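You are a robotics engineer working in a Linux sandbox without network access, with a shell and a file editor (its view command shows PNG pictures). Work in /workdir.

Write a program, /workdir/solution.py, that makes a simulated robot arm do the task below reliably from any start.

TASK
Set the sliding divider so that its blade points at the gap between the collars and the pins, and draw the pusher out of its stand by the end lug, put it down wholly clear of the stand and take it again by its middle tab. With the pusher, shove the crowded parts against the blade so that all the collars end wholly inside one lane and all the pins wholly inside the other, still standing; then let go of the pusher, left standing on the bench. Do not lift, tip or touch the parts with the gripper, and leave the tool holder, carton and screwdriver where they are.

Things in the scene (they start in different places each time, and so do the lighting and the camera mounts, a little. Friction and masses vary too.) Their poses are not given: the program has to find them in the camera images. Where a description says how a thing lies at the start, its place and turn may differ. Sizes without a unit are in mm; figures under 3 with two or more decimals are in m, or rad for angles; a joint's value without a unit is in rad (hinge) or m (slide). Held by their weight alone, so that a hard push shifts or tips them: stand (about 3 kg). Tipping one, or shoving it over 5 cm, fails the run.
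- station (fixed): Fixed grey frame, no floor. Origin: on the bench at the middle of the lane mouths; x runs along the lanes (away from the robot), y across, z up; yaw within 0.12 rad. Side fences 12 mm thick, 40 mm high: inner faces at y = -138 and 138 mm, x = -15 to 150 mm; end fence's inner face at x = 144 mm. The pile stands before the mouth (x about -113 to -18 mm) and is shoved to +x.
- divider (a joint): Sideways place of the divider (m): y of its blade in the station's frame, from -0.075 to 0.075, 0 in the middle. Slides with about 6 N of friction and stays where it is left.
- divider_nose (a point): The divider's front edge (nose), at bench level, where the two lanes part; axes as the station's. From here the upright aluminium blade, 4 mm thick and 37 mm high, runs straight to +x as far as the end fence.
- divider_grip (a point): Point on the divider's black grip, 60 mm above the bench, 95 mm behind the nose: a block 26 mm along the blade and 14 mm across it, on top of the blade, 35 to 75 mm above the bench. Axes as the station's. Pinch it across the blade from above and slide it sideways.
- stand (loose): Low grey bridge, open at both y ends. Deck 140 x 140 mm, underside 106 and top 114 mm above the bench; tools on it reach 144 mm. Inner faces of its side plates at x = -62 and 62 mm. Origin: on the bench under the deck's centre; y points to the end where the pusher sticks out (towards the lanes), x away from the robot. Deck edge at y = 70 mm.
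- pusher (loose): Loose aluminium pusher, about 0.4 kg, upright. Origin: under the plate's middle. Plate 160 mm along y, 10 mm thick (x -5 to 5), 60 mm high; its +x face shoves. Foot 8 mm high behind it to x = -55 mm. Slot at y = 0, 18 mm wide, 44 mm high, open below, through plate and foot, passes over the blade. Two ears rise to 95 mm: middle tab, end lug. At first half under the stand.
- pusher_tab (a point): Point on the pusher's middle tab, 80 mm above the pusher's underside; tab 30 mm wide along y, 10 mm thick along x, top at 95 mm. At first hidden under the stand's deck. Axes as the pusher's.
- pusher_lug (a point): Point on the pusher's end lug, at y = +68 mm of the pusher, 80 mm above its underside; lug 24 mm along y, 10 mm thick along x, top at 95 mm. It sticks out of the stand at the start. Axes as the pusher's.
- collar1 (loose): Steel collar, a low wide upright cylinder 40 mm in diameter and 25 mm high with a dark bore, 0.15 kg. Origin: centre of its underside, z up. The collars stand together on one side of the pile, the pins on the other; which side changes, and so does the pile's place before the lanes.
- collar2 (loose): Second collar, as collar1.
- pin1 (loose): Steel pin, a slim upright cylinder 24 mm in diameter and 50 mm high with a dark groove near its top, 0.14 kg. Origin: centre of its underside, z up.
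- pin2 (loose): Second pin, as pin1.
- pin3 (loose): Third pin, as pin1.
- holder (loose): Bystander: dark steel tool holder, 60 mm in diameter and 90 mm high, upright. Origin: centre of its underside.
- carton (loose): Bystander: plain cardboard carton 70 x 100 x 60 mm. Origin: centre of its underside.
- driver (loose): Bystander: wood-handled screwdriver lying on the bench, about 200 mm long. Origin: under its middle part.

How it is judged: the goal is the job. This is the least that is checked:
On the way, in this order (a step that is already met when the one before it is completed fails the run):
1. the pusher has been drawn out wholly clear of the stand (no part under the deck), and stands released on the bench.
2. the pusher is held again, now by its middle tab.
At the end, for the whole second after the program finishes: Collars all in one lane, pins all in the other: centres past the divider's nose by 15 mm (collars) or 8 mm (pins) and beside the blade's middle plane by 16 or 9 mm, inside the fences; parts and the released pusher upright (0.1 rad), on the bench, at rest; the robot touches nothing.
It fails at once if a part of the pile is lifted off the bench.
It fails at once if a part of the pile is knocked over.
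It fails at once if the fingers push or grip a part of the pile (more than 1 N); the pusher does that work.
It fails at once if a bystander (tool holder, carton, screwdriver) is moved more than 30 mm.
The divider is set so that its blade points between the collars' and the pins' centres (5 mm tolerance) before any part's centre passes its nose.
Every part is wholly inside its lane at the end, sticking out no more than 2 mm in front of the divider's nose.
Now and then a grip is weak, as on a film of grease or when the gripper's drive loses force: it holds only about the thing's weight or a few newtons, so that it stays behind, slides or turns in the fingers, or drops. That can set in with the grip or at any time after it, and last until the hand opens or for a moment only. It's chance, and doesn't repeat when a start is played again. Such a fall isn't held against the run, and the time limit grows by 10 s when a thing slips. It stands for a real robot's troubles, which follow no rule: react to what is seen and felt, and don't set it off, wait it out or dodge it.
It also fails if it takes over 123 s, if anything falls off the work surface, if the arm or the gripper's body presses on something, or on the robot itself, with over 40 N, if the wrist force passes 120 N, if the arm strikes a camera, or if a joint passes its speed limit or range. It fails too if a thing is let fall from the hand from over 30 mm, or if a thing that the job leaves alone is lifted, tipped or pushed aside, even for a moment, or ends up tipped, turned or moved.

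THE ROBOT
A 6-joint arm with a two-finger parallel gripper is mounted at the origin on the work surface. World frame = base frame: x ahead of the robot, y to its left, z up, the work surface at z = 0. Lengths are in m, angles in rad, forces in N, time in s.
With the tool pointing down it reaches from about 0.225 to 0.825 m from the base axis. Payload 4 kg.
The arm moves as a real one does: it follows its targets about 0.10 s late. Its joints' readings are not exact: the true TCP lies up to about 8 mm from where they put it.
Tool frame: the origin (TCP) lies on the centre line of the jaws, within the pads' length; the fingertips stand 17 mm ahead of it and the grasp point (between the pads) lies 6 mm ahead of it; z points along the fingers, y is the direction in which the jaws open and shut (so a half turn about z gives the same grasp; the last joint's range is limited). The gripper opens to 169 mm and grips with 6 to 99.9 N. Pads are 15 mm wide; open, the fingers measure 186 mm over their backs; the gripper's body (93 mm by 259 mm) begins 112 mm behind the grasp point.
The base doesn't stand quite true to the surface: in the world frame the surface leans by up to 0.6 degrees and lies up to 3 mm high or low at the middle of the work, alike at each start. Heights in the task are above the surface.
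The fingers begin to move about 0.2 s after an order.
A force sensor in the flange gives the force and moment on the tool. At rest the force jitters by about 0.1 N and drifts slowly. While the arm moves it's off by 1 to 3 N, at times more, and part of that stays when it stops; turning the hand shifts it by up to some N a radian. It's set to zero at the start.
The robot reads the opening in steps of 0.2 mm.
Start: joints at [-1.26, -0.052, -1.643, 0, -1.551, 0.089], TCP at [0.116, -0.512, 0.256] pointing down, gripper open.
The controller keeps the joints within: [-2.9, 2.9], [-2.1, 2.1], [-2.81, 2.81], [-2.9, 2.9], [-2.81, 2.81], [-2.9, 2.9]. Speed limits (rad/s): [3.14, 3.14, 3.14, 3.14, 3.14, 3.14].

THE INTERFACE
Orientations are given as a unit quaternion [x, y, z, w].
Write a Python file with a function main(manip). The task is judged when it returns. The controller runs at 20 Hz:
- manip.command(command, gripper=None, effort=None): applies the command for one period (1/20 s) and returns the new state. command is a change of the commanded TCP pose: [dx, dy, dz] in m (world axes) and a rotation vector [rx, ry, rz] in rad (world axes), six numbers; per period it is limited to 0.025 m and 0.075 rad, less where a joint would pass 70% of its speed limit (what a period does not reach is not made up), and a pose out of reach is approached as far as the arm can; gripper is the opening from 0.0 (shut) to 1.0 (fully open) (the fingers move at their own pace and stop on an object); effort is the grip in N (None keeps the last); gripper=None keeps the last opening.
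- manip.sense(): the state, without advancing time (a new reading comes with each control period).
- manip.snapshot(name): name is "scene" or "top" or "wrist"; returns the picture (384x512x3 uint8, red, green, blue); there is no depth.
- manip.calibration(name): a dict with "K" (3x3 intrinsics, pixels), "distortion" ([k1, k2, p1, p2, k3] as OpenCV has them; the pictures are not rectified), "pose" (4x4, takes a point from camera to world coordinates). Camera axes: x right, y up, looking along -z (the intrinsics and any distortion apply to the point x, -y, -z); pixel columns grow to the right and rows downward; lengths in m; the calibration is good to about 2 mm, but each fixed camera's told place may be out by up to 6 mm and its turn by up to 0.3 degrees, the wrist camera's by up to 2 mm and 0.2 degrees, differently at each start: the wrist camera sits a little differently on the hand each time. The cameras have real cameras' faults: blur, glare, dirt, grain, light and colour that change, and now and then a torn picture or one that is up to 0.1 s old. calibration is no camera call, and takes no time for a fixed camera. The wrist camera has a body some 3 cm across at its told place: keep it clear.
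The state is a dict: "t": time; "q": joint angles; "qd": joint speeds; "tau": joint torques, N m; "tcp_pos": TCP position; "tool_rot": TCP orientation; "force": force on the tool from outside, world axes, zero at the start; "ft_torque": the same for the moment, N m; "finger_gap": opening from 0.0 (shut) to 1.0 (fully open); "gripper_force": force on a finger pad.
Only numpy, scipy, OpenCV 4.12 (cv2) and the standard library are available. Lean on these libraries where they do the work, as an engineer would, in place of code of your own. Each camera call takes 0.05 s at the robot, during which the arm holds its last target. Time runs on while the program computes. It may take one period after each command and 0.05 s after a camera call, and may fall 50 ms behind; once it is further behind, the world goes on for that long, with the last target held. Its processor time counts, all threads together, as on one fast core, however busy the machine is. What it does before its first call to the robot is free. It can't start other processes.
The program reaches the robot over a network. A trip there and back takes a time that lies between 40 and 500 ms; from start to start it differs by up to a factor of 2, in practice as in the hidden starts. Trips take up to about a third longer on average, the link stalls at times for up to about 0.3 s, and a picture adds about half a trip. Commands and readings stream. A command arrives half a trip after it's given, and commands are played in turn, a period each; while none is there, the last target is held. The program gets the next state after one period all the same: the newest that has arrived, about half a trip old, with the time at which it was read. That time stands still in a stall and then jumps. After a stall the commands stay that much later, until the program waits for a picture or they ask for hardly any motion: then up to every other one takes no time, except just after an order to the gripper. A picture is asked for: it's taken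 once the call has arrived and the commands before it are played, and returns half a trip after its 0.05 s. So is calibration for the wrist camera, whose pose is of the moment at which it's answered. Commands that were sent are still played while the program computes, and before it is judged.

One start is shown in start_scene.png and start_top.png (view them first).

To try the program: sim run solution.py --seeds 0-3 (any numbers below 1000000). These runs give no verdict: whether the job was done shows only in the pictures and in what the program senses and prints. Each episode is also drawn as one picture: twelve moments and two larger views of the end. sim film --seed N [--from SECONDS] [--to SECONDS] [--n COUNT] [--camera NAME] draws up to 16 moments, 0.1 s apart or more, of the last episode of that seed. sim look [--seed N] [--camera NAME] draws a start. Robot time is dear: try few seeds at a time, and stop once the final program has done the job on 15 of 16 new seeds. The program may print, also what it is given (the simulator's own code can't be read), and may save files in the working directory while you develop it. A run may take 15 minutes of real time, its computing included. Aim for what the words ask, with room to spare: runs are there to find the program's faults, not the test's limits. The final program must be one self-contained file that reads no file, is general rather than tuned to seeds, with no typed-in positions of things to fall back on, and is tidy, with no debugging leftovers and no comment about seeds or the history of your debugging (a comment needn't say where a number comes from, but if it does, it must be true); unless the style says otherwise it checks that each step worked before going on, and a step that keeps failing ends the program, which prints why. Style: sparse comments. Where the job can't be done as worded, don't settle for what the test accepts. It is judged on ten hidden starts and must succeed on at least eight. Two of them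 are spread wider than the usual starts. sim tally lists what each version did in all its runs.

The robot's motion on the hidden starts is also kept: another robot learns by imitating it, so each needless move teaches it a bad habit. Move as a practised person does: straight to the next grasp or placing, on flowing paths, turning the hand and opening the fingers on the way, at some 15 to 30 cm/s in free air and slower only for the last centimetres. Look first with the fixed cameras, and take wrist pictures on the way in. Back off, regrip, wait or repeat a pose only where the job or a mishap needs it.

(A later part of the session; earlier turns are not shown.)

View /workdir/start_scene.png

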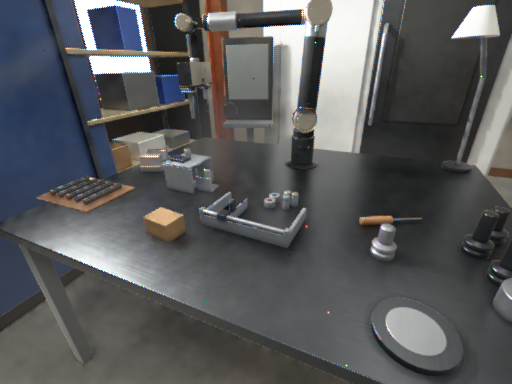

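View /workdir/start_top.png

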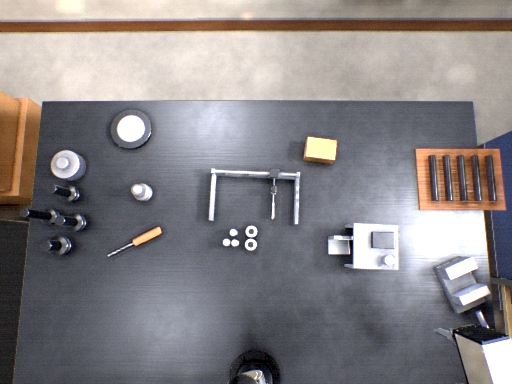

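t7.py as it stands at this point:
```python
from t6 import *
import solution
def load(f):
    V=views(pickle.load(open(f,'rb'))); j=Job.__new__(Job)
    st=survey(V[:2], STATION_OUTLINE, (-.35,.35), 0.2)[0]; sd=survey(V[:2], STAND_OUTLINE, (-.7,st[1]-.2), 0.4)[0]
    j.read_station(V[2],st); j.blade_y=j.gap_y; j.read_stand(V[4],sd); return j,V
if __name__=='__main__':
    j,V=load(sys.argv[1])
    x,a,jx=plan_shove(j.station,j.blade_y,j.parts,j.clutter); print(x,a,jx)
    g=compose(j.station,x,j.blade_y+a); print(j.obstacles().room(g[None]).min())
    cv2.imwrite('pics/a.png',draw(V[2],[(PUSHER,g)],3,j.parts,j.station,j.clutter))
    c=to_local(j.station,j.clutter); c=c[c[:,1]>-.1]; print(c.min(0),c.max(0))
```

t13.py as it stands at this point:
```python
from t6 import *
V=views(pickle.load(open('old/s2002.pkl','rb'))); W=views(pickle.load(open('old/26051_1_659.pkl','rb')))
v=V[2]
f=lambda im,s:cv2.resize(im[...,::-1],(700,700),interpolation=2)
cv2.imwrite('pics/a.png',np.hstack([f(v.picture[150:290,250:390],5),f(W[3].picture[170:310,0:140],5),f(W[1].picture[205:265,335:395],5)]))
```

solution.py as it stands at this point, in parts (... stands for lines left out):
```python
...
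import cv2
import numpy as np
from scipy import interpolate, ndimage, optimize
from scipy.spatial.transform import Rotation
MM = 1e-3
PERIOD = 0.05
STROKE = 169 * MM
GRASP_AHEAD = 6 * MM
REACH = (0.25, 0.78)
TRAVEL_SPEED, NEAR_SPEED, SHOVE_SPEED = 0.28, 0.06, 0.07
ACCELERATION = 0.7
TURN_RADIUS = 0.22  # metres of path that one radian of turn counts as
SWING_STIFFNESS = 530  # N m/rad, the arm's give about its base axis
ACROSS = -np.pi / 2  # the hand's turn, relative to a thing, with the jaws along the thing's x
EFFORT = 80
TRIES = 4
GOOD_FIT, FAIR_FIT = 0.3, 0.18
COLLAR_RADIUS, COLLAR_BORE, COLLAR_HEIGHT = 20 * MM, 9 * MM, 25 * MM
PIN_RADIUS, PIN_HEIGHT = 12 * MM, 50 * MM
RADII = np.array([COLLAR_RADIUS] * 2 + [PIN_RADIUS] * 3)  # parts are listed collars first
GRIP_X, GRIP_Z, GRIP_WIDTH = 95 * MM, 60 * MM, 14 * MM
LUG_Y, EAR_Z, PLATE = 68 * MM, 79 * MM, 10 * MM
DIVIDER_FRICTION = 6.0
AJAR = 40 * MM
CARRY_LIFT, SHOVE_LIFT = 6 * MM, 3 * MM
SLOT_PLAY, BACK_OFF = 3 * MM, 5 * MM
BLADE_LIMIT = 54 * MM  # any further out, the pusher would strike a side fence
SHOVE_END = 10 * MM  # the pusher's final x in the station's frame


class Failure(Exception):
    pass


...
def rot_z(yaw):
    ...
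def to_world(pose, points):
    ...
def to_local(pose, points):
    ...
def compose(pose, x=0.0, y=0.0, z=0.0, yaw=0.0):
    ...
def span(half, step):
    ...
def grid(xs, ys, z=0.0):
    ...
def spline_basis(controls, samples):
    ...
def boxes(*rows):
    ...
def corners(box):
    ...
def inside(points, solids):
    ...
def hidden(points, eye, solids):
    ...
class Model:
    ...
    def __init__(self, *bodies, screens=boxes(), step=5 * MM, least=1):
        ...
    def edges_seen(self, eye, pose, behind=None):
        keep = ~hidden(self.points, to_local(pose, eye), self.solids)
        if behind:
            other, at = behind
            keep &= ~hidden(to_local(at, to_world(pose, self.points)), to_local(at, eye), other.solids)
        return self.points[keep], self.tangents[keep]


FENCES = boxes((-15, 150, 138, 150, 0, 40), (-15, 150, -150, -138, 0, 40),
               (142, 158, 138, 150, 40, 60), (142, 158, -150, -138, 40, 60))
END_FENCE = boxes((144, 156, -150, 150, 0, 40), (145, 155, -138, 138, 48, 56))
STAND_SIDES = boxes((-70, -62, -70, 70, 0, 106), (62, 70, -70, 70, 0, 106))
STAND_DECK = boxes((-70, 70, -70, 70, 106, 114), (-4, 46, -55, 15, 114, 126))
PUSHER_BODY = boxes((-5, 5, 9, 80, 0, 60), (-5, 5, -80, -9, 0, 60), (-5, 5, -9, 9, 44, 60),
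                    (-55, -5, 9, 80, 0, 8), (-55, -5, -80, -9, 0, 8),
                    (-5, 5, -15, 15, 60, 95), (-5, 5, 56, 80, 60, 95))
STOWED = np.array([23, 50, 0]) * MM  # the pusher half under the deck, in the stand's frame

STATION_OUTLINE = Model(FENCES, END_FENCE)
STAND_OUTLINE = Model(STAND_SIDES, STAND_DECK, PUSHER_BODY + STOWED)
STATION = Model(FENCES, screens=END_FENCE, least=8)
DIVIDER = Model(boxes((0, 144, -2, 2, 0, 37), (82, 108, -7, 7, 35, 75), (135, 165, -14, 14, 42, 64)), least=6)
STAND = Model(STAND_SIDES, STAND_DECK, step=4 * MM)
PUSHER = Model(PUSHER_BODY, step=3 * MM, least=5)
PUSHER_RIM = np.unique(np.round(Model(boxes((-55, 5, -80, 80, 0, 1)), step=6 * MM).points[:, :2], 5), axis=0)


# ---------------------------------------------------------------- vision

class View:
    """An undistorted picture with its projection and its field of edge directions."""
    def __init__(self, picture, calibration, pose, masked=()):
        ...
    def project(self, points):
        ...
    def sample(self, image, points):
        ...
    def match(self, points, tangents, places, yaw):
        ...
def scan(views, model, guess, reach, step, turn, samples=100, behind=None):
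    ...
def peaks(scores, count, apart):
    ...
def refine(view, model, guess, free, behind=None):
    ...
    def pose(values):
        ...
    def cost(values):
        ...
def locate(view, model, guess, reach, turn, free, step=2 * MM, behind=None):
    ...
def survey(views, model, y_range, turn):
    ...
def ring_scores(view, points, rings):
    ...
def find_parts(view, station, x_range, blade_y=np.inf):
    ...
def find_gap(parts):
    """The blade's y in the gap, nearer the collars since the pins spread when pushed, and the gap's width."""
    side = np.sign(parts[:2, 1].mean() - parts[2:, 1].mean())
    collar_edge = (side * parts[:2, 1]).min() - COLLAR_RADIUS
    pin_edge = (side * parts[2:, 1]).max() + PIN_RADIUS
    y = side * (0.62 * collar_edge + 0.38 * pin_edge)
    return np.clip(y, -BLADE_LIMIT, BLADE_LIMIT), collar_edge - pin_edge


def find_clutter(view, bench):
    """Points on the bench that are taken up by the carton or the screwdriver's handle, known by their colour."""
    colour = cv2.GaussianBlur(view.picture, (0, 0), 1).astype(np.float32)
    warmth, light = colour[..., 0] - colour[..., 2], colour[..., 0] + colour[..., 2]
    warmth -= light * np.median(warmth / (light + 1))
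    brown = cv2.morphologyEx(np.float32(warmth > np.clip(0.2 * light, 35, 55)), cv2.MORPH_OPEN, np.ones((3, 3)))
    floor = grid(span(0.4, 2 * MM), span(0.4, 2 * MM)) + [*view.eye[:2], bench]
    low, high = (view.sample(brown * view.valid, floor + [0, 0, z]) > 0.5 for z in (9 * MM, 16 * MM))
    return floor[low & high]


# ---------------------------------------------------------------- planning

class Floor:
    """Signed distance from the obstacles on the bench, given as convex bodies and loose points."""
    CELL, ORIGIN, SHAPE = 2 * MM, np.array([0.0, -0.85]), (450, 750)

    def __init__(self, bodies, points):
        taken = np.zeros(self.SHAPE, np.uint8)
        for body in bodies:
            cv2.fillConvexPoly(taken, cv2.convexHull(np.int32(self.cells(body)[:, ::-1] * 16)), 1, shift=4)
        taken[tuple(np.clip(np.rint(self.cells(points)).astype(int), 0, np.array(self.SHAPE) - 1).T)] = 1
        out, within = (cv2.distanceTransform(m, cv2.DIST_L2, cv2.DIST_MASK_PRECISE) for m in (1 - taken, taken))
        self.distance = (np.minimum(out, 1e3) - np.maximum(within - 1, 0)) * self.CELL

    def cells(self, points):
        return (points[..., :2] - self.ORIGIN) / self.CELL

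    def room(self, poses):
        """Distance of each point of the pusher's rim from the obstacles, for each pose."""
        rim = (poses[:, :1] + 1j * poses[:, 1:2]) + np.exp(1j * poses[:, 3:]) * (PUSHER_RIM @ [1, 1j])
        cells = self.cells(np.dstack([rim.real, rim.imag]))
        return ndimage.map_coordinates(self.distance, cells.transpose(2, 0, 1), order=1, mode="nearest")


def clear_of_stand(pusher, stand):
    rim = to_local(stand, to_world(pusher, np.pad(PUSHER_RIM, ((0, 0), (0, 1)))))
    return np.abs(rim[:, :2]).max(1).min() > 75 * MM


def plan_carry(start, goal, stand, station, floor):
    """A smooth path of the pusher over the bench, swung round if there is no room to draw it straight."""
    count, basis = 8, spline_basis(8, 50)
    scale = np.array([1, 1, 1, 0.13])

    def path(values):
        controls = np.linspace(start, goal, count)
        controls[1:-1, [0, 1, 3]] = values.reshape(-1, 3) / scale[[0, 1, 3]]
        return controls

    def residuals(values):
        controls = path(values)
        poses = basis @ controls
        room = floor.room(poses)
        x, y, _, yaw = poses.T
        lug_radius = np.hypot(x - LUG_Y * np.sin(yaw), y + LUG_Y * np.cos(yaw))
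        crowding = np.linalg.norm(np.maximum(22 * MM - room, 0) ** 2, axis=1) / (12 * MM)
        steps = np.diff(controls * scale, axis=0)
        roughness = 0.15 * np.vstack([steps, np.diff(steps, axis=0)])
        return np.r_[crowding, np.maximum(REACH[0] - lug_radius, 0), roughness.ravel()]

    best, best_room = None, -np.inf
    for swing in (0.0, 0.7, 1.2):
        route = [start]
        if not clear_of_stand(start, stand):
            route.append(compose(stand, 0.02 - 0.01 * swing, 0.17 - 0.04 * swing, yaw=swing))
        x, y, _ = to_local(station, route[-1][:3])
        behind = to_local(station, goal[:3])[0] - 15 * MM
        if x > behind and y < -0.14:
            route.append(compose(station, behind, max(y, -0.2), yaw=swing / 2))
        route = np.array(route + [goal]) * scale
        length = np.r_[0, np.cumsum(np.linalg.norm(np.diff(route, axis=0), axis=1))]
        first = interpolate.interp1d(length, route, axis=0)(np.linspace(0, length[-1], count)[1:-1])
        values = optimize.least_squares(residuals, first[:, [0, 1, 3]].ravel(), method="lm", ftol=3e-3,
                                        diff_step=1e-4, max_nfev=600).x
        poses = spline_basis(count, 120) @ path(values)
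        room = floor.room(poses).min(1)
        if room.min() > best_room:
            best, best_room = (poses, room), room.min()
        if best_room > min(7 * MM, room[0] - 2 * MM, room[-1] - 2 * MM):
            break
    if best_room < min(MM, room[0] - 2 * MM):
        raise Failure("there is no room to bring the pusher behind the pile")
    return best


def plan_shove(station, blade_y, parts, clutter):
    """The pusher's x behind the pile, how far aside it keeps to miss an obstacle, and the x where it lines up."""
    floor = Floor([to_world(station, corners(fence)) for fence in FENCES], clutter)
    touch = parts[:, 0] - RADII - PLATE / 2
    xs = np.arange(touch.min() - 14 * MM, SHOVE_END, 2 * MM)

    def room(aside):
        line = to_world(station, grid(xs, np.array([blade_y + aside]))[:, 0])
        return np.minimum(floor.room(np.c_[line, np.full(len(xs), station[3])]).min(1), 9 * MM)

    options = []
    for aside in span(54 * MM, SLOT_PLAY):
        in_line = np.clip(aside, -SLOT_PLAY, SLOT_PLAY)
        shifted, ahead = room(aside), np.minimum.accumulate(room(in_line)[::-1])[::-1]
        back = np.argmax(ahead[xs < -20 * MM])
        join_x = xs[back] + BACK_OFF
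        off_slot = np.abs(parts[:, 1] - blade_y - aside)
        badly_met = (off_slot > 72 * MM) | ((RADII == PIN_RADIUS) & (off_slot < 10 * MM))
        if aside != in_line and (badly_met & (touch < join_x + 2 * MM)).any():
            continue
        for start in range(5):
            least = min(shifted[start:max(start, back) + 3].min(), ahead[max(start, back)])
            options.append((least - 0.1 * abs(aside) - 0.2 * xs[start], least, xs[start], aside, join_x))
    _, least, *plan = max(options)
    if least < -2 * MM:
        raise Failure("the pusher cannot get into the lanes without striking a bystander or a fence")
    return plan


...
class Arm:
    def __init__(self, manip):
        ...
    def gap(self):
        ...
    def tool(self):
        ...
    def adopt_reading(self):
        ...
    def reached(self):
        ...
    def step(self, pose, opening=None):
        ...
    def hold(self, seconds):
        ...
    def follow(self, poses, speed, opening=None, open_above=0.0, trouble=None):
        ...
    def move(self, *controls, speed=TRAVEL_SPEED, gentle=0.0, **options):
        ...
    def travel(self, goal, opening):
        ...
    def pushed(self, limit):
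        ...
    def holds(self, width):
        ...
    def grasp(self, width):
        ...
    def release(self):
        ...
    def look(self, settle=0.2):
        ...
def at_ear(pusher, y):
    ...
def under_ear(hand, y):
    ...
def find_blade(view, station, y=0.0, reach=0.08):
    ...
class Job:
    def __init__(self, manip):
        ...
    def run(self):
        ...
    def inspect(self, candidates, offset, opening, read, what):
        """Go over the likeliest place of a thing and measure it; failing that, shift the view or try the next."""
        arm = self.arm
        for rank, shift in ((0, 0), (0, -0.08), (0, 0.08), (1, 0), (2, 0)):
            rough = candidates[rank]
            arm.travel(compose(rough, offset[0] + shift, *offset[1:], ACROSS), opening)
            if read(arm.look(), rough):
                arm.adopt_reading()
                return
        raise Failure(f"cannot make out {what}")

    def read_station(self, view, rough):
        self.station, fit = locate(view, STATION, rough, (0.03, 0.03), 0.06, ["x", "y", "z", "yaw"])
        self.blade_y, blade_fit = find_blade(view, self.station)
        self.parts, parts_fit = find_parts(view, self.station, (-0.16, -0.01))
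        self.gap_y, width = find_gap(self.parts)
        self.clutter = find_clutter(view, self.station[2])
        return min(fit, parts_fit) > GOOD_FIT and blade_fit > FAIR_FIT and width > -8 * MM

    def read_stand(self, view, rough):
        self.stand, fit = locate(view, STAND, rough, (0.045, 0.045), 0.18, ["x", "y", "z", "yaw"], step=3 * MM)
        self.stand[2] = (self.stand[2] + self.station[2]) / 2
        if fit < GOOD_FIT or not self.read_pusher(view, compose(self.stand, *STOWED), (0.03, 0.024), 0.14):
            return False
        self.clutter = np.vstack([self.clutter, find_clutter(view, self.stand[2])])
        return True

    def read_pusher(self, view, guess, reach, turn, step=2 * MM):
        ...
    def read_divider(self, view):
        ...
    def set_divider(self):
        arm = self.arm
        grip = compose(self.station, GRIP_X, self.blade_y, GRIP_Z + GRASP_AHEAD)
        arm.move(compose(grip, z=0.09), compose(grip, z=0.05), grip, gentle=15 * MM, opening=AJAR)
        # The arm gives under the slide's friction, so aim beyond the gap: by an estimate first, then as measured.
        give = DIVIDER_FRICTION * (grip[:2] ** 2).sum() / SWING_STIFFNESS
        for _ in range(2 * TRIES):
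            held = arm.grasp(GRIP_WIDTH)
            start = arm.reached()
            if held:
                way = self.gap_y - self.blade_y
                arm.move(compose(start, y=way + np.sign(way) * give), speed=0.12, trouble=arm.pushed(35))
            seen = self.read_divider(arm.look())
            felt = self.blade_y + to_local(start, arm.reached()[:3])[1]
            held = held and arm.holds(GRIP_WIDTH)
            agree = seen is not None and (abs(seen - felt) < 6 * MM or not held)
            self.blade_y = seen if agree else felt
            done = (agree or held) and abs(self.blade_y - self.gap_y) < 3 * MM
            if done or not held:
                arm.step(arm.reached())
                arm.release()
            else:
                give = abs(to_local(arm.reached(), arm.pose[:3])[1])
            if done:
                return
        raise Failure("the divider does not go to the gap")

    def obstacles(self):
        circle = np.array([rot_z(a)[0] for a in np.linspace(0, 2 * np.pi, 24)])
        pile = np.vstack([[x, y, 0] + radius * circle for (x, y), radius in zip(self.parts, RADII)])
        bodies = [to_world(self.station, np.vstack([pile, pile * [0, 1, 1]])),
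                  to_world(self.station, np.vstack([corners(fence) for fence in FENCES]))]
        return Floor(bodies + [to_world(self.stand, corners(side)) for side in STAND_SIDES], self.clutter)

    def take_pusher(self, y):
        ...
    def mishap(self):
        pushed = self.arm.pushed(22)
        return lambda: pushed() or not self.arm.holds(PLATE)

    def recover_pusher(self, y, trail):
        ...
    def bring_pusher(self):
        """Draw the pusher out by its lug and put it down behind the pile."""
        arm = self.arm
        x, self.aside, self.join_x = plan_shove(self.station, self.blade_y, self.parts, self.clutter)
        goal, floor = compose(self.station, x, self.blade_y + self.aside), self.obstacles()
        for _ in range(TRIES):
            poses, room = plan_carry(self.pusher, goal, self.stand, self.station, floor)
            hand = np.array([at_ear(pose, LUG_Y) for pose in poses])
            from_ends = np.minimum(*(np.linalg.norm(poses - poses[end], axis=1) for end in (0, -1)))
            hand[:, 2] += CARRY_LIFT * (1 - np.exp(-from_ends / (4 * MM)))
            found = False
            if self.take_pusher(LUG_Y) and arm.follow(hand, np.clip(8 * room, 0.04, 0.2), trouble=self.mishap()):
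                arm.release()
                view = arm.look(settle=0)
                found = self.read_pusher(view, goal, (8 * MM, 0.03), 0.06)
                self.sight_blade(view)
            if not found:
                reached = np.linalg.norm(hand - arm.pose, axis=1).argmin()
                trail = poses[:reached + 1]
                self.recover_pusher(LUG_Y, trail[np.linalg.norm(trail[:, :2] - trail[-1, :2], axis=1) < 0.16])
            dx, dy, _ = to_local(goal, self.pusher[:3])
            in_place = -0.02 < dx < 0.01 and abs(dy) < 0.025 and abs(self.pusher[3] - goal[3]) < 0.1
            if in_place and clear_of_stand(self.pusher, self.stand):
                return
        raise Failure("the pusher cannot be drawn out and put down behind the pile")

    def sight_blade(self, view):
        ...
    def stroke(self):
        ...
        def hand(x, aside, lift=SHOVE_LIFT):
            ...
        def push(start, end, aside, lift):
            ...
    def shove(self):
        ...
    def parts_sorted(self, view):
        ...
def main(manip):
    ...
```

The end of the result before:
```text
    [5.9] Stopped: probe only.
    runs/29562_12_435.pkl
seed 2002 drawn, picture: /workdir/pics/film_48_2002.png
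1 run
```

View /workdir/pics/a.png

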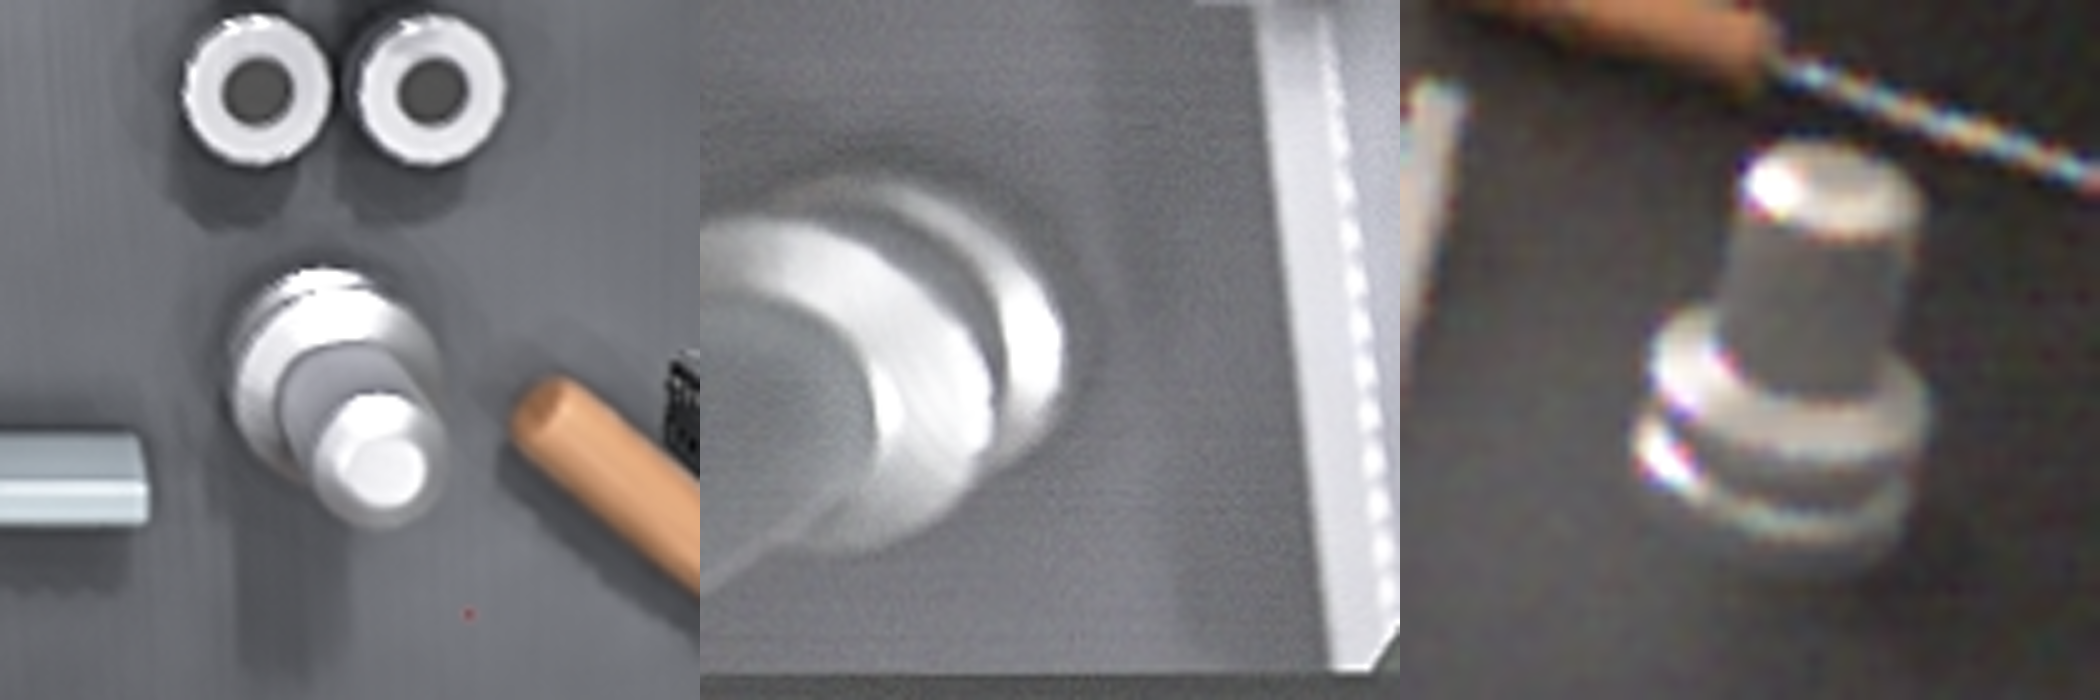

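```bash
cd /workdir; cp solution.py v14.py; python3 - <<'E'
s=open('solution.py').read()
def rep(a,b):
    global s
    assert s.count(a)==1,a
    s=s.replace(a,b)
rep('''

FENCES = boxes(''','''

class RoundModel(Model):
    """A turned body, with edges along rings of (radius, height) in mm."""

    def __init__(self, rings, screens):
        self.solids = screens
        self.points = np.vstack([(radius * CIRCLE + [0, 0, height]) * MM for radius, height in rings])
        self.tangents = np.tile(CIRCLE @ rot_z(np.pi / 2).T, (len(rings), 1))


CIRCLE = np.array([rot_z(angle)[0] for angle in np.arange(31) * 2 * np.pi / 31])
FENCES = boxes(''')
rep('''PUSHER_RIM =''','''CARTON = Model(boxes((-35, 35, -50, 50, 0, 60)))
HOLDER = RoundModel([(30, 10), (30, 27), (18.5, 36), (17, 82), (11, 90)],
                    boxes((-21, 21, -21, 21, 0, 27), (-12, 12, -12, 12, 27, 82)))
PUSHER_RIM =''')
rep('''        circle = np.array([rot_z(a)[0] for a in np.linspace(0, 2 * np.pi, 24)])
''','')
rep("radius * circle for","radius * CIRCLE for")
open('solution.py','w').write(s)
E
cat > t14.py <<'E'
from t7 import *
import solution
solution.print=lambda *a:None
def st(f):
    V=views(pickle.load(open(f,'rb'))); j=Job.__new__(Job)
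    j.read_station(V[2],survey(V[:2], STATION_OUTLINE, (-.35,.35), 0.2)[0]); return j,V
j,V=st('old/s2002.pkl')
h,f=locate(V[2],HOLDER,compose(j.station,-.1,.15),(.15,.07),0,['x','y'],3*MM); print(to_local(j.station,h[:3]),f,j.gap_y)
R=np.array([(30, 10), (30, 27), (18.5, 36), (17, 82), (11, 90)],float)
for i in range(5):
    best=[]
    for r in R[i,0]+span(3,.5):
        for z in R[i,1]+span(8,1):
            m=RoundModel([(r,z)],HOLDER.solids); p,t=m.edges_seen(V[2].eye,h); best.append((V[2].match(p,t,h[None,:3],h[3])[0].round(2),r,z))
    print(R[i],[tuple(map(float,b)) for b in sorted(best)[-3:]])
ims=[draw(V[2],[(HOLDER,h)],2)]
for f in sorted(glob.glob('old/2*')):
    j,V=st(f)
    poses,sc=scan([V[2]],HOLDER,compose(j.station,-.1,.13),(.15,.08),3*MM,0)
    print(f,[(to_local(j.station,p[:3])[:2].round(3).tolist(),round(float(s),2),round(float(refine(V[2],HOLDER,p,['x','y'])[1]),2)) for p,s in zip(poses[peaks(sc,2,3)],sc[peaks(sc,2,3)])],end=' ')
    if len(V)>4:
        c=find_clutter(V[4],j.station[2]); 
        if len(c): p,s=locate(V[4],CARTON,np.r_[np.median(c,0),0],(.048,.048),np.pi/2,['x','y','yaw'],4*MM); print(len(c),round(s,2),p.round(3),end='')
    print()
V=views(pickle.load(open('old/s2001.pkl','rb')));c=find_clutter(V[4],.003);t=time.time();p,s=locate(V[4],CARTON,np.r_[np.median(c,0),0],(.048,.048),np.pi/2,['x','y','yaw'],4*MM);print(p,s,time.time()-t)
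cv2.imwrite('pics/a.png',np.hstack(ims+[draw(V[4],[(CARTON,p)],2)]))
E
python3 t14.py
```

View /workdir/pics/a.png

```text
[-0.0695  0.1131  0.    ] 0.5230598449707031 0.002920000000000001
[30. 10.] [(0.6299999952316284, 28.0, 3.0), (0.7200000286102295, 27.0, 3.0), (0.7300000190734863, 27.0, 2.0)]
[30. 27.] [(0.5600000023841858, 29.5, 33.0), (0.5600000023841858, 29.5, 34.0), (0.5699999928474426, 29.0, 31.0)]
[18.5 36. ] [(0.6000000238418579, 16.5, 34.0), (0.6000000238418579, 17.0, 34.0), (0.6100000143051147, 16.5, 33.0)]
[17. 82.] [(0.75, 14.0, 75.0), (0.7699999809265137, 14.0, 74.0), (0.7699999809265137, 14.5, 74.0)]
[11. 90.] [(0.6000000238418579, 9.0, 88.0), (0.6000000238418579, 9.0, 90.0), (0.6100000143051147, 9.0, 89.0)]
old/26050_40_566.pkl [([0.011, 0.178], 0.12, 0.14), ([-0.091, 0.115], 0.11, 0.12)] 2960 0.74 [ 0.744 -0.272  0.002 -0.659]
old/26051_1_659.pkl [([-0.07, 0.064], 0.21, 0.24), ([-0.043, 0.049], 0.18, 0.22)] 2690 0.78 [ 0.725 -0.257  0.004  0.337]
old/26055_11_397.pkl [([-0.076, 0.058], 0.23, 0.25), ([-0.001, 0.115], 0.1, 0.08)] 2281 0.66 [ 0.734 -0.261  0.003  0.18 ]
old/26095_35_181.pkl [([-0.001, 0.115], 0.11, 0.1), ([0.005, 0.139], 0.09, 0.1)] 2251 0.64 [ 0.764 -0.283  0.004 -0.019]
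old/26266_95_914.pkl [([-0.037, 0.061], 0.38, 0.38), ([-0.073, 0.055], 0.27, 0.29)] 2791 0.76 [ 0.706 -0.287  0.003  0.16 ]
old/26270_74_821.pkl [([-0.001, 0.115], 0.11, 0.11), ([0.005, 0.145], 0.09, 0.1)] 2578 0.65 [ 0.72  -0.305  0.003 -0.208]
old/26293_97_431.pkl [([-0.181, 0.073], 0.14, 0.16), ([-0.001, 0.115], 0.11, 0.1)] 2374 0.64 [ 0.729 -0.232  0.003  0.597]
old/26329_61_924.pkl [([-0.001, 0.115], 0.12, 0.1), ([0.011, 0.157], 0.1, 0.09)] 510 0.74 [ 0.74  -0.266  0.005 -0.213]
old/26463_73_431.pkl [([-0.181, 0.073], 0.14, 0.16), ([-0.001, 0.115], 0.11, 0.1)] 2379 0.65 [ 0.729 -0.232  0.003  0.602]
old/26508_80_456.pkl [([-0.034, 0.049], 0.3, 0.41), ([-0.076, 0.049], 0.27, 0.29)] 2440 0.65 [ 0.759 -0.266  0.001  0.173]
old/26548_84_269.pkl [([-0.043, 0.055], 0.16, 0.17), ([-0.097, 0.049], 0.12, 0.16)] 2895 0.53 [ 0.777 -0.223  0.002  0.025]
old/27505_65_723.pkl [([0.041, 0.178], 0.12, 0.14), ([-0.001, 0.115], 0.1, 0.08)] 810 0.38 [ 0.773 -0.295  0.005 -0.335]
old/27547_22_252.pkl [([-0.088, 0.052], 0.16, 0.16), ([-0.043, 0.049], 0.14, 0.14)] 
old/27586_22_368.pkl [([-0.073, 0.049], 0.23, 0.25), ([-0.019, 0.211], 0.18, 0.39)] 2084 0.71 [ 0.702 -0.247  0.004  0.45 ]
old/27628_4_347.pkl [([-0.076, 0.184], 0.31, 0.45), ([-0.073, 0.169], 0.26, 0.29)] 2309 0.69 [ 0.703 -0.265  0.003  0.535]
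old/27673_47_874.pkl [([-0.037, 0.052], 0.15, 0.16), ([-0.094, 0.058], 0.14, 0.15)] 2500 0.66 [ 0.763 -0.204  0.003 -0.256]
old/27793_26_591.pkl [([-0.07, 0.055], 0.24, 0.24), ([-0.109, 0.118], 0.14, 0.14)] 2501 0.61 [ 0.758 -0.248  0.004 -0.242]
old/27834_30_797.pkl [([0.002, 0.115], 0.12, 0.1), ([-0.106, 0.061], 0.1, 0.1)] 2085 0.76 [ 0.747 -0.235  0.005  0.326]
old/27990_63_833.pkl [([-0.088, 0.178], 0.15, 0.17), ([-0.001, 0.115], 0.11, 0.09)] 2710 0.68 [ 0.756 -0.191  0.004 -0.105]
old/28004_86_181.pkl [([-0.001, 0.115], 0.11, 0.09), ([0.002, 0.139], 0.1, 0.11)] 2274 0.67 [ 0.764 -0.283  0.004 -0.031]
old/28208_2_259.pkl [([0.017, 0.178], 0.13, 0.13), ([-0.148, 0.073], 0.11, 0.16)] 
[ 0.5657 -0.1089  0.003   0.3326] 0.6663228273391724 0.12184286117553711
```

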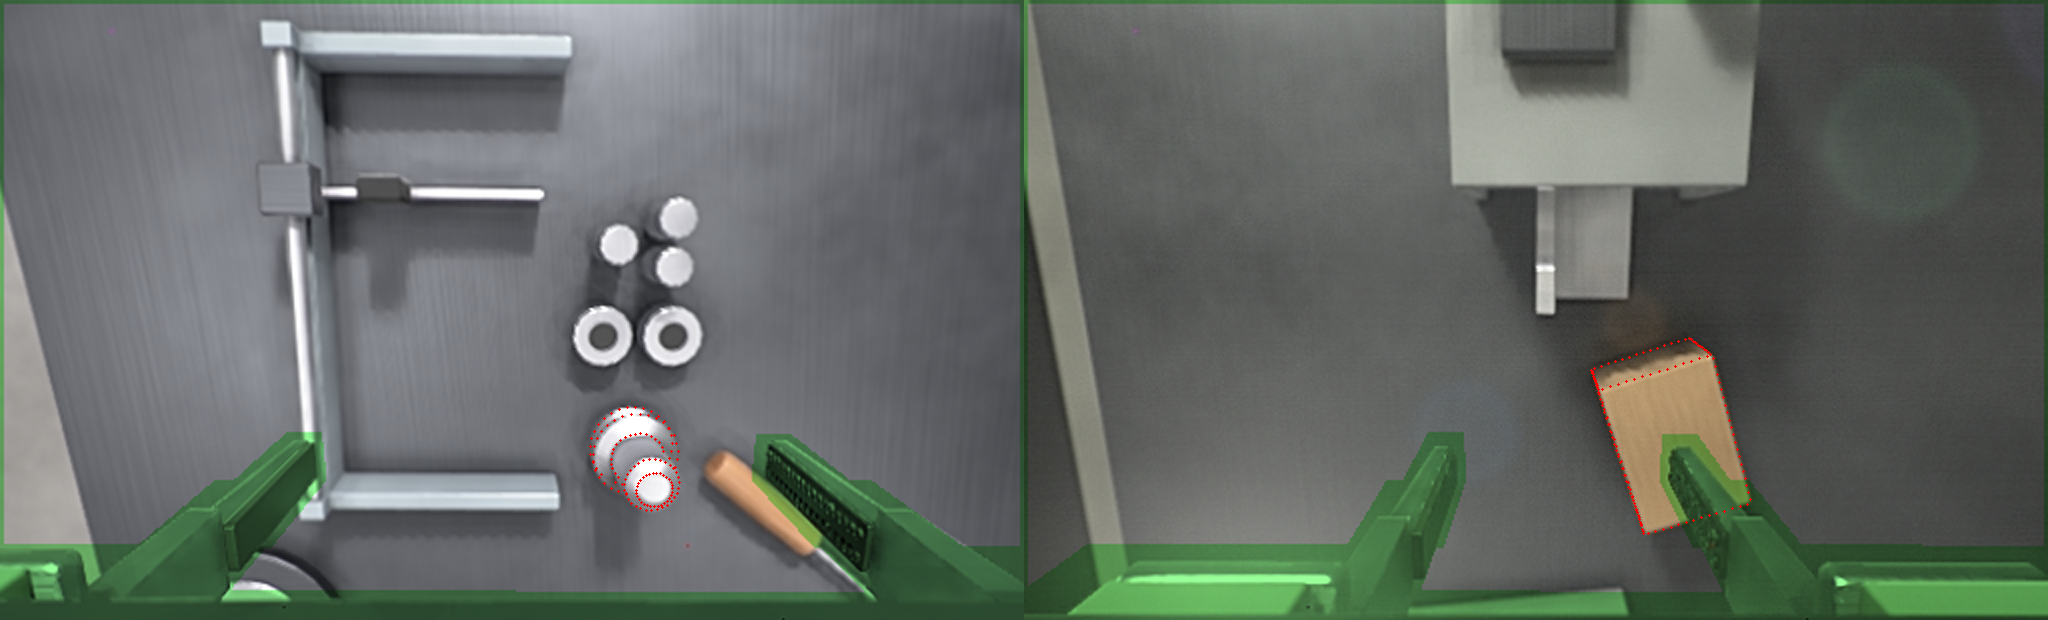

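```bash
cd /workdir; python3 - <<'E'
s=open('solution.py').read()
def rep(a,b):
    global s
    assert s.count(a)==1,a
    s=s.replace(a,b)
rep("[(30, 10), (30, 27), (18.5, 36), (17, 82), (11, 90)]","[(30, 10), (30, 29), (17.5, 35), (15.5, 79), (10, 90)]")
rep("boxes((-21, 21, -21, 21, 0, 27), (-12, 12, -12, 12, 27, 82))","boxes((-21, 21, -21, 21, 0, 29), (-11, 11, -11, 11, 29, 79))")
rep("BLADE_LIMIT = 54 * MM  # any further out, the pusher would strike a side fence\n","ENOUGH_ROOM = 7 * MM\n")
rep('''    y = side * (0.62 * collar_edge + 0.38 * pin_edge)
    return np.clip(y, -BLADE_LIMIT, BLADE_LIMIT), collar_edge - pin_edge''','''    return side * (0.62 * collar_edge + 0.38 * pin_edge), collar_edge - pin_edge''')
rep('''    return floor[low & high]
''','''    return floor[low & high]


def complete_carton(view, clutter):
    """The clutter with the carton's whole footprint, which colour misses where it is shaded or hidden."""
    if len(clutter):
        guess = np.append(np.median(clutter, 0), 0)
        carton, fit = locate(view, CARTON, guess, (0.048, 0.048), np.pi / 2, ["x", "y", "yaw"], 4 * MM)
        if fit > GOOD_FIT:
            footprint = to_world(carton, grid(span(35 * MM, MM), span(50 * MM, MM)).reshape(-1, 3))
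            return np.vstack([footprint, clutter[np.linalg.norm(clutter - carton[:3], axis=1) > 0.1]])
    return clutter


def find_holder(view, station, parts):
    """Points of the tool holder's footprint, or none if it does not stand near the pile."""
    poses, scores = scan([view], HOLDER, compose(station, -0.11), (0.15, 0.19), 3 * MM, 0)
    from_parts = np.linalg.norm(to_local(station, poses[..., :3])[..., None, :2] - parts, axis=3) - RADII
    scores[from_parts.min(2) < 30 * MM] = 0
    if scores.max() < 0.8 * GOOD_FIT:
        return np.empty((0, 3))
    holder, _ = refine(view, HOLDER, poses[peaks(scores, 1, 1)][0], ["x", "y"])
    square = grid(span(30 * MM, MM), span(30 * MM, MM))
    return to_world(holder, square[np.linalg.norm(square, axis=2) <= 30 * MM])
''')
i=s.index('def plan_carry');j=s.index('def plan_shove')
s=s[:i]+'''def smooth_path(route, floor):
    """A short, smooth path of the pusher that starts out as the route and keeps off obstacles, and its room."""
    count, basis = 8, spline_basis(8, 50)
    scale = np.array([1, 1, 1, 0.13])
    route = np.array(route) * scale
    length = np.r_[0, np.cumsum(np.linalg.norm(np.diff(route, axis=0), axis=1))]
    controls = interpolate.interp1d(length, route, axis=0)(np.linspace(0, length[-1], count))
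    free = np.s_[1:-1, [0, 1, 3]]

    def residuals(values):
        controls[free] = values.reshape(-1, 3)
        poses = basis @ controls / scale
        x, y, _, yaw = poses.T
        lug_radius = np.hypot(x - LUG_Y * np.sin(yaw), y + LUG_Y * np.cos(yaw))
        crowding = np.linalg.norm(np.maximum(22 * MM - floor.room(poses), 0) ** 2, axis=1) / (12 * MM)
        roughness = 0.15 * np.vstack([np.diff(controls, order, axis=0) for order in (1, 2)])
        return np.r_[crowding, np.maximum(REACH[0] - lug_radius, 0), roughness.ravel()]

    fit = optimize.least_squares(residuals, controls[free].ravel(), method="lm", ftol=3e-3, diff_step=1e-4,
                                 max_nfev=600)
    controls[free] = fit.x.reshape(-1, 3)
    poses = spline_basis(count, 120) @ controls / scale
    return poses, floor.room(poses).min(1)


def round_the_pile(pose, goal, station, swing=0.0):
    """The way point, if one is needed, that takes a route from this pose back past the station's corner."""
    x, y, _ = to_local(station, pose[:3])
    behind = to_local(station, goal[:3])[0] - 15 * MM
    return [compose(station, behind, max(y, -0.2), yaw=swing)] if x > behind and y < -0.14 else []


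def low_paths(start, goal, stand, station, floor):
    """Paths that skim the bench: drawn straight out of the stand first, then swung round more and more."""
    for swing in (0.0, 0.7, 1.2):
        route = [start]
        if not clear_of_stand(start, stand):
            route.append(compose(stand, 0.02 - 0.01 * swing, 0.17 - 0.04 * swing, yaw=swing))
        yield smooth_path(route + round_the_pile(route[-1], goal, station, swing / 2) + [goal], floor)


def high_path(start, goal, stand, station, floor, tall_floor):
    """A path that draws the pusher just clear of the deck and then lifts it over the low bystanders."""
    out = start[None]
    if not clear_of_stand(start, stand):
        exits = [compose(stand, x, 0.17, yaw=yaw) for x in np.arange(0, 0.08, 0.005) for yaw in span(0.3, 0.05)]
        end = max(exits, key=lambda pose: floor.room(np.linspace(start, pose, 8)[1:]).min())
        out, _ = smooth_path([start, end], floor)
    across, room = smooth_path([out[-1]] + round_the_pile(out[-1], goal, station) + [goal], tall_floor)
    controls = np.vstack([across[[0, 0, 0]], across[15:-10:15], across[[-1, -1, -1]]])
    controls[:, 2] += np.r_[0, 0.055, np.full(len(controls) - 4, 0.085), 0.055, 0]
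    over = spline_basis(len(controls), 120) @ controls
    return np.vstack([out[:-1], over]), np.r_[floor.room(out).min(1)[:-1], room]


def plan_carry(start, goal, stand, station, floor, tall_floor):
    """The pusher's poses from start to goal and the room at each, as low over the bench as room allows."""
    at_ends = floor.room(np.array([start, goal])).min(1) - 2 * MM
    paths = []
    for path in low_paths(start, goal, stand, station, floor):
        paths.append(path)
        if path[1].min() > min(ENOUGH_ROOM, *at_ends):
            break
    else:
        paths.append(high_path(start, goal, stand, station, floor, tall_floor))
    poses, room = max(paths, key=lambda path: path[1].min())
    if room.min() < min(MM, at_ends[0]):
        raise Failure("there is no room to bring the pusher behind the pile")
    from_ends = np.minimum(*(np.linalg.norm(poses - poses[end], axis=1) for end in (0, -1)))
    poses[:, 2] += CARRY_LIFT * (1 - np.exp(-from_ends / (4 * MM)))
    return poses, room


'''+s[j:]
rep('''    """The pusher's x behind the pile, how far aside it keeps to miss an obstacle, and the x where it lines up."""
''','''    """The shove's least room, its starting x, how far aside it keeps to miss an obstacle, and where it lines up."""
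''')
rep('''    _, least, *plan = max(options)
    if least < -2 * MM:
        raise Failure("the pusher cannot get into the lanes without striking a bystander or a fence")
    return plan
''','''    return max(options)[1:]


def plan_blade(station, gap_y, parts, clutter):
    """The blade's y, moved a little within the gap if the pusher would otherwise pass too close to something."""
    options = []
    for shift in np.array([0, -2, 2, -4, 4]) * MM:
        room = plan_shove(station, gap_y + shift, parts, clutter)[0]
        options.append((room - 0.3 * abs(shift), room, gap_y + shift))
        if room > ENOUGH_ROOM:
            break
    _, room, blade_y = max(options)
    if room < 0:
        raise Failure("the pusher cannot get into the lanes without striking a bystander or a fence")
    return blade_y
''')
rep('''        self.clutter = find_clutter(view, self.station[2])
        return min(fit, parts_fit) > GOOD_FIT and blade_fit > FAIR_FIT and width > -8 * MM
''','''        if min(fit, parts_fit) < GOOD_FIT or blade_fit < FAIR_FIT or width < -8 * MM:
            return False
        self.holder = find_holder(view, self.station, self.parts)
        self.clutter = np.vstack([self.holder, find_clutter(view, self.station[2])])
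        return True
''')
rep("np.vstack([self.clutter, find_clutter(view, self.stand[2])])","np.vstack([self.clutter, complete_carton(view, find_clutter(view, self.stand[2]))])")
rep('''        arm = self.arm
        grip = compose(''','''        arm = self.arm
        target = plan_blade(self.station, self.gap_y, self.parts, self.clutter)
        grip = compose(''')
rep("way = self.gap_y - self.blade_y","way = target - self.blade_y")
rep('''            done = (agree or held) and abs(self.blade_y - self.gap_y) < 3 * MM
''','''            done = (agree or held) and abs(self.blade_y - target) < (3 if target == self.gap_y else 1.2) * MM
''')
rep('''    def obstacles(self):
''','''    def obstacles(self):
        """What the pusher must keep off when it skims the bench, and when it is carried high."""
''')
rep('''        return Floor(bodies + [to_world(self.stand, corners(side)) for side in STAND_SIDES], self.clutter)
''','''        sides = [to_world(self.stand, corners(side)) for side in STAND_SIDES]
        return Floor(bodies + sides, self.clutter), Floor(bodies + [np.vstack(sides)], self.holder)
''')
rep('''        pushed = self.arm.pushed(22)
        return lambda: pushed() or not self.arm.holds(PLATE)
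''','''        """A test for a collision, or for a failing grip while the pusher is low enough to be let go."""
        arm = self.arm
        pushed, low = arm.pushed(22), arm.pose[2] + 0.02
        return lambda: pushed() or (arm.pose[2] < low and not arm.holds(PLATE))
''')
rep('''        x, self.aside, self.join_x = plan_shove(self.station, self.blade_y, self.parts, self.clutter)
        goal, floor = compose(self.station, x, self.blade_y + self.aside), self.obstacles()
''','''        _, x, self.aside, self.join_x = plan_shove(self.station, self.blade_y, self.parts, self.clutter)
        goal, floors = compose(self.station, x, self.blade_y + self.aside), self.obstacles()
''')
rep("self.stand, self.station, floor)\n            hand","self.stand, self.station, *floors)\n            hand")
rep('''            from_ends = np.minimum(*(np.linalg.norm(poses - poses[end], axis=1) for end in (0, -1)))
            hand[:, 2] += CARRY_LIFT * (1 - np.exp(-from_ends / (4 * MM)))
''','')
rep('''                trail = poses[:reached + 1]
''','''                trail = poses[:reached + 1].copy()
                trail[:, 2] = np.linspace(poses[0, 2], goal[2], len(poses))[:reached + 1]
''')
open('solution.py','w').write(s)
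E
awk 'length>120{print FILENAME": "FNR}' solution.py
cat > t15.py <<'E'
from t7 import *
import solution
ims=[]
def show(j,name):
    t=time.time(); b=plan_blade(j.station,j.gap_y,j.parts,j.clutter); r,x,a,jx=plan_shove(j.station,b,j.parts,j.clutter); fls=j.obstacles();fl=fls[0]
    try: poses,room=plan_carry(j.pusher,compose(j.station,x,b+a),j.stand,j.station,*fls)
    except Failure as e: print(name,e); return
    print(name,len(j.holder),np.array([b-j.gap_y,r,a,room.min(),np.ptp(poses[:,2])])*1e3,round(time.time()-t,2))
    im=np.dstack([np.uint8(fl.distance>0)*255]*3)
    for q in poses[::8]: cv2.polylines(im,[np.int32(fl.cells(to_world(q,np.array([[5,80,0],[5,-80,0],[-55,-80,0],[-55,80,0]])*MM))[:,::-1])],True,(255,100,0) if q[2]<.068 else (0,200,0))
    ims.append(im[100:420,120:600][::-1,::-1])
np.set_printoptions(precision=1)
j,V=load('old/s2001.pkl'); show(j,'2001')
V=views(pickle.load(open('old/s2002.pkl','rb'))); k=Job.__new__(Job); k.read_station(V[2],survey(V[:2], STATION_OUTLINE, (-.35,.35), 0.2)[0]); k.stand=np.array([.55,-.4,0,0]);k.pusher=compose(k.stand,*STOWED); show(k,'2002')
for f in sorted(glob.glob('old/2*')): j,V=load(f); show(j,f)
cv2.imwrite('pics/a.png',np.vstack([np.hstack(ims[i:i+4]) for i in (0,4,8)]))
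E
python3 t15.py
```

View /workdir/pics/a.png

```text
2001 0 [ 0.   9.   0.  13.5 93.3] 0.99
2002 2813 [-4.   6.7 -3.  13.6  9.9] 0.35
old/26050_40_566.pkl 0 [ 0.   9.   0.  13.9  6.2] 0.17
old/26051_1_659.pkl 0 [ 0.   9.   0.  14.5  7.2] 0.16
old/26055_11_397.pkl 0 [ 0.   9.   0.  13.3  7.1] 0.14
old/26095_35_181.pkl 0 [0.  9.  0.  7.8 7.3] 0.76
old/26266_95_914.pkl 0 [ 0.   9.   0.  13.2  7.2] 0.09
old/26270_74_821.pkl 0 [ 0.   9.   0.  13.5  6.2] 0.42
old/26293_97_431.pkl 0 [  0.   9. -42.  11.   8.] 0.08
old/26329_61_924.pkl 0 [ 0.   9.   0.  13.8  7.5] 0.12
old/26463_73_431.pkl 0 [  0.    9.  -42.   11.    7.8] 0.08
old/26508_80_456.pkl 0 [ 0.   9.  -9.  13.1  6.4] 0.19
old/26548_84_269.pkl 0 [-2.   8.  -3.  13.7  6.2] 0.2
old/27505_65_723.pkl 0 [ 0.   9.   0.  13.4  6.2] 0.15
Traceback (most recent call last):
  File "/workdir/t15.py", line 15, in <module>
    for f in sorted(glob.glob('old/2*')): j,V=load(f); show(j,f)
                                                       ~~~~^^^^^
  File "/workdir/t15.py", line 6, in show
    try: poses,room=plan_carry(j.pusher,compose(j.station,x,b+a),j.stand,j.station,*fls)
                               ^^^^^^^^
AttributeError: 'Job' object has no attribute 'pusher'
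```

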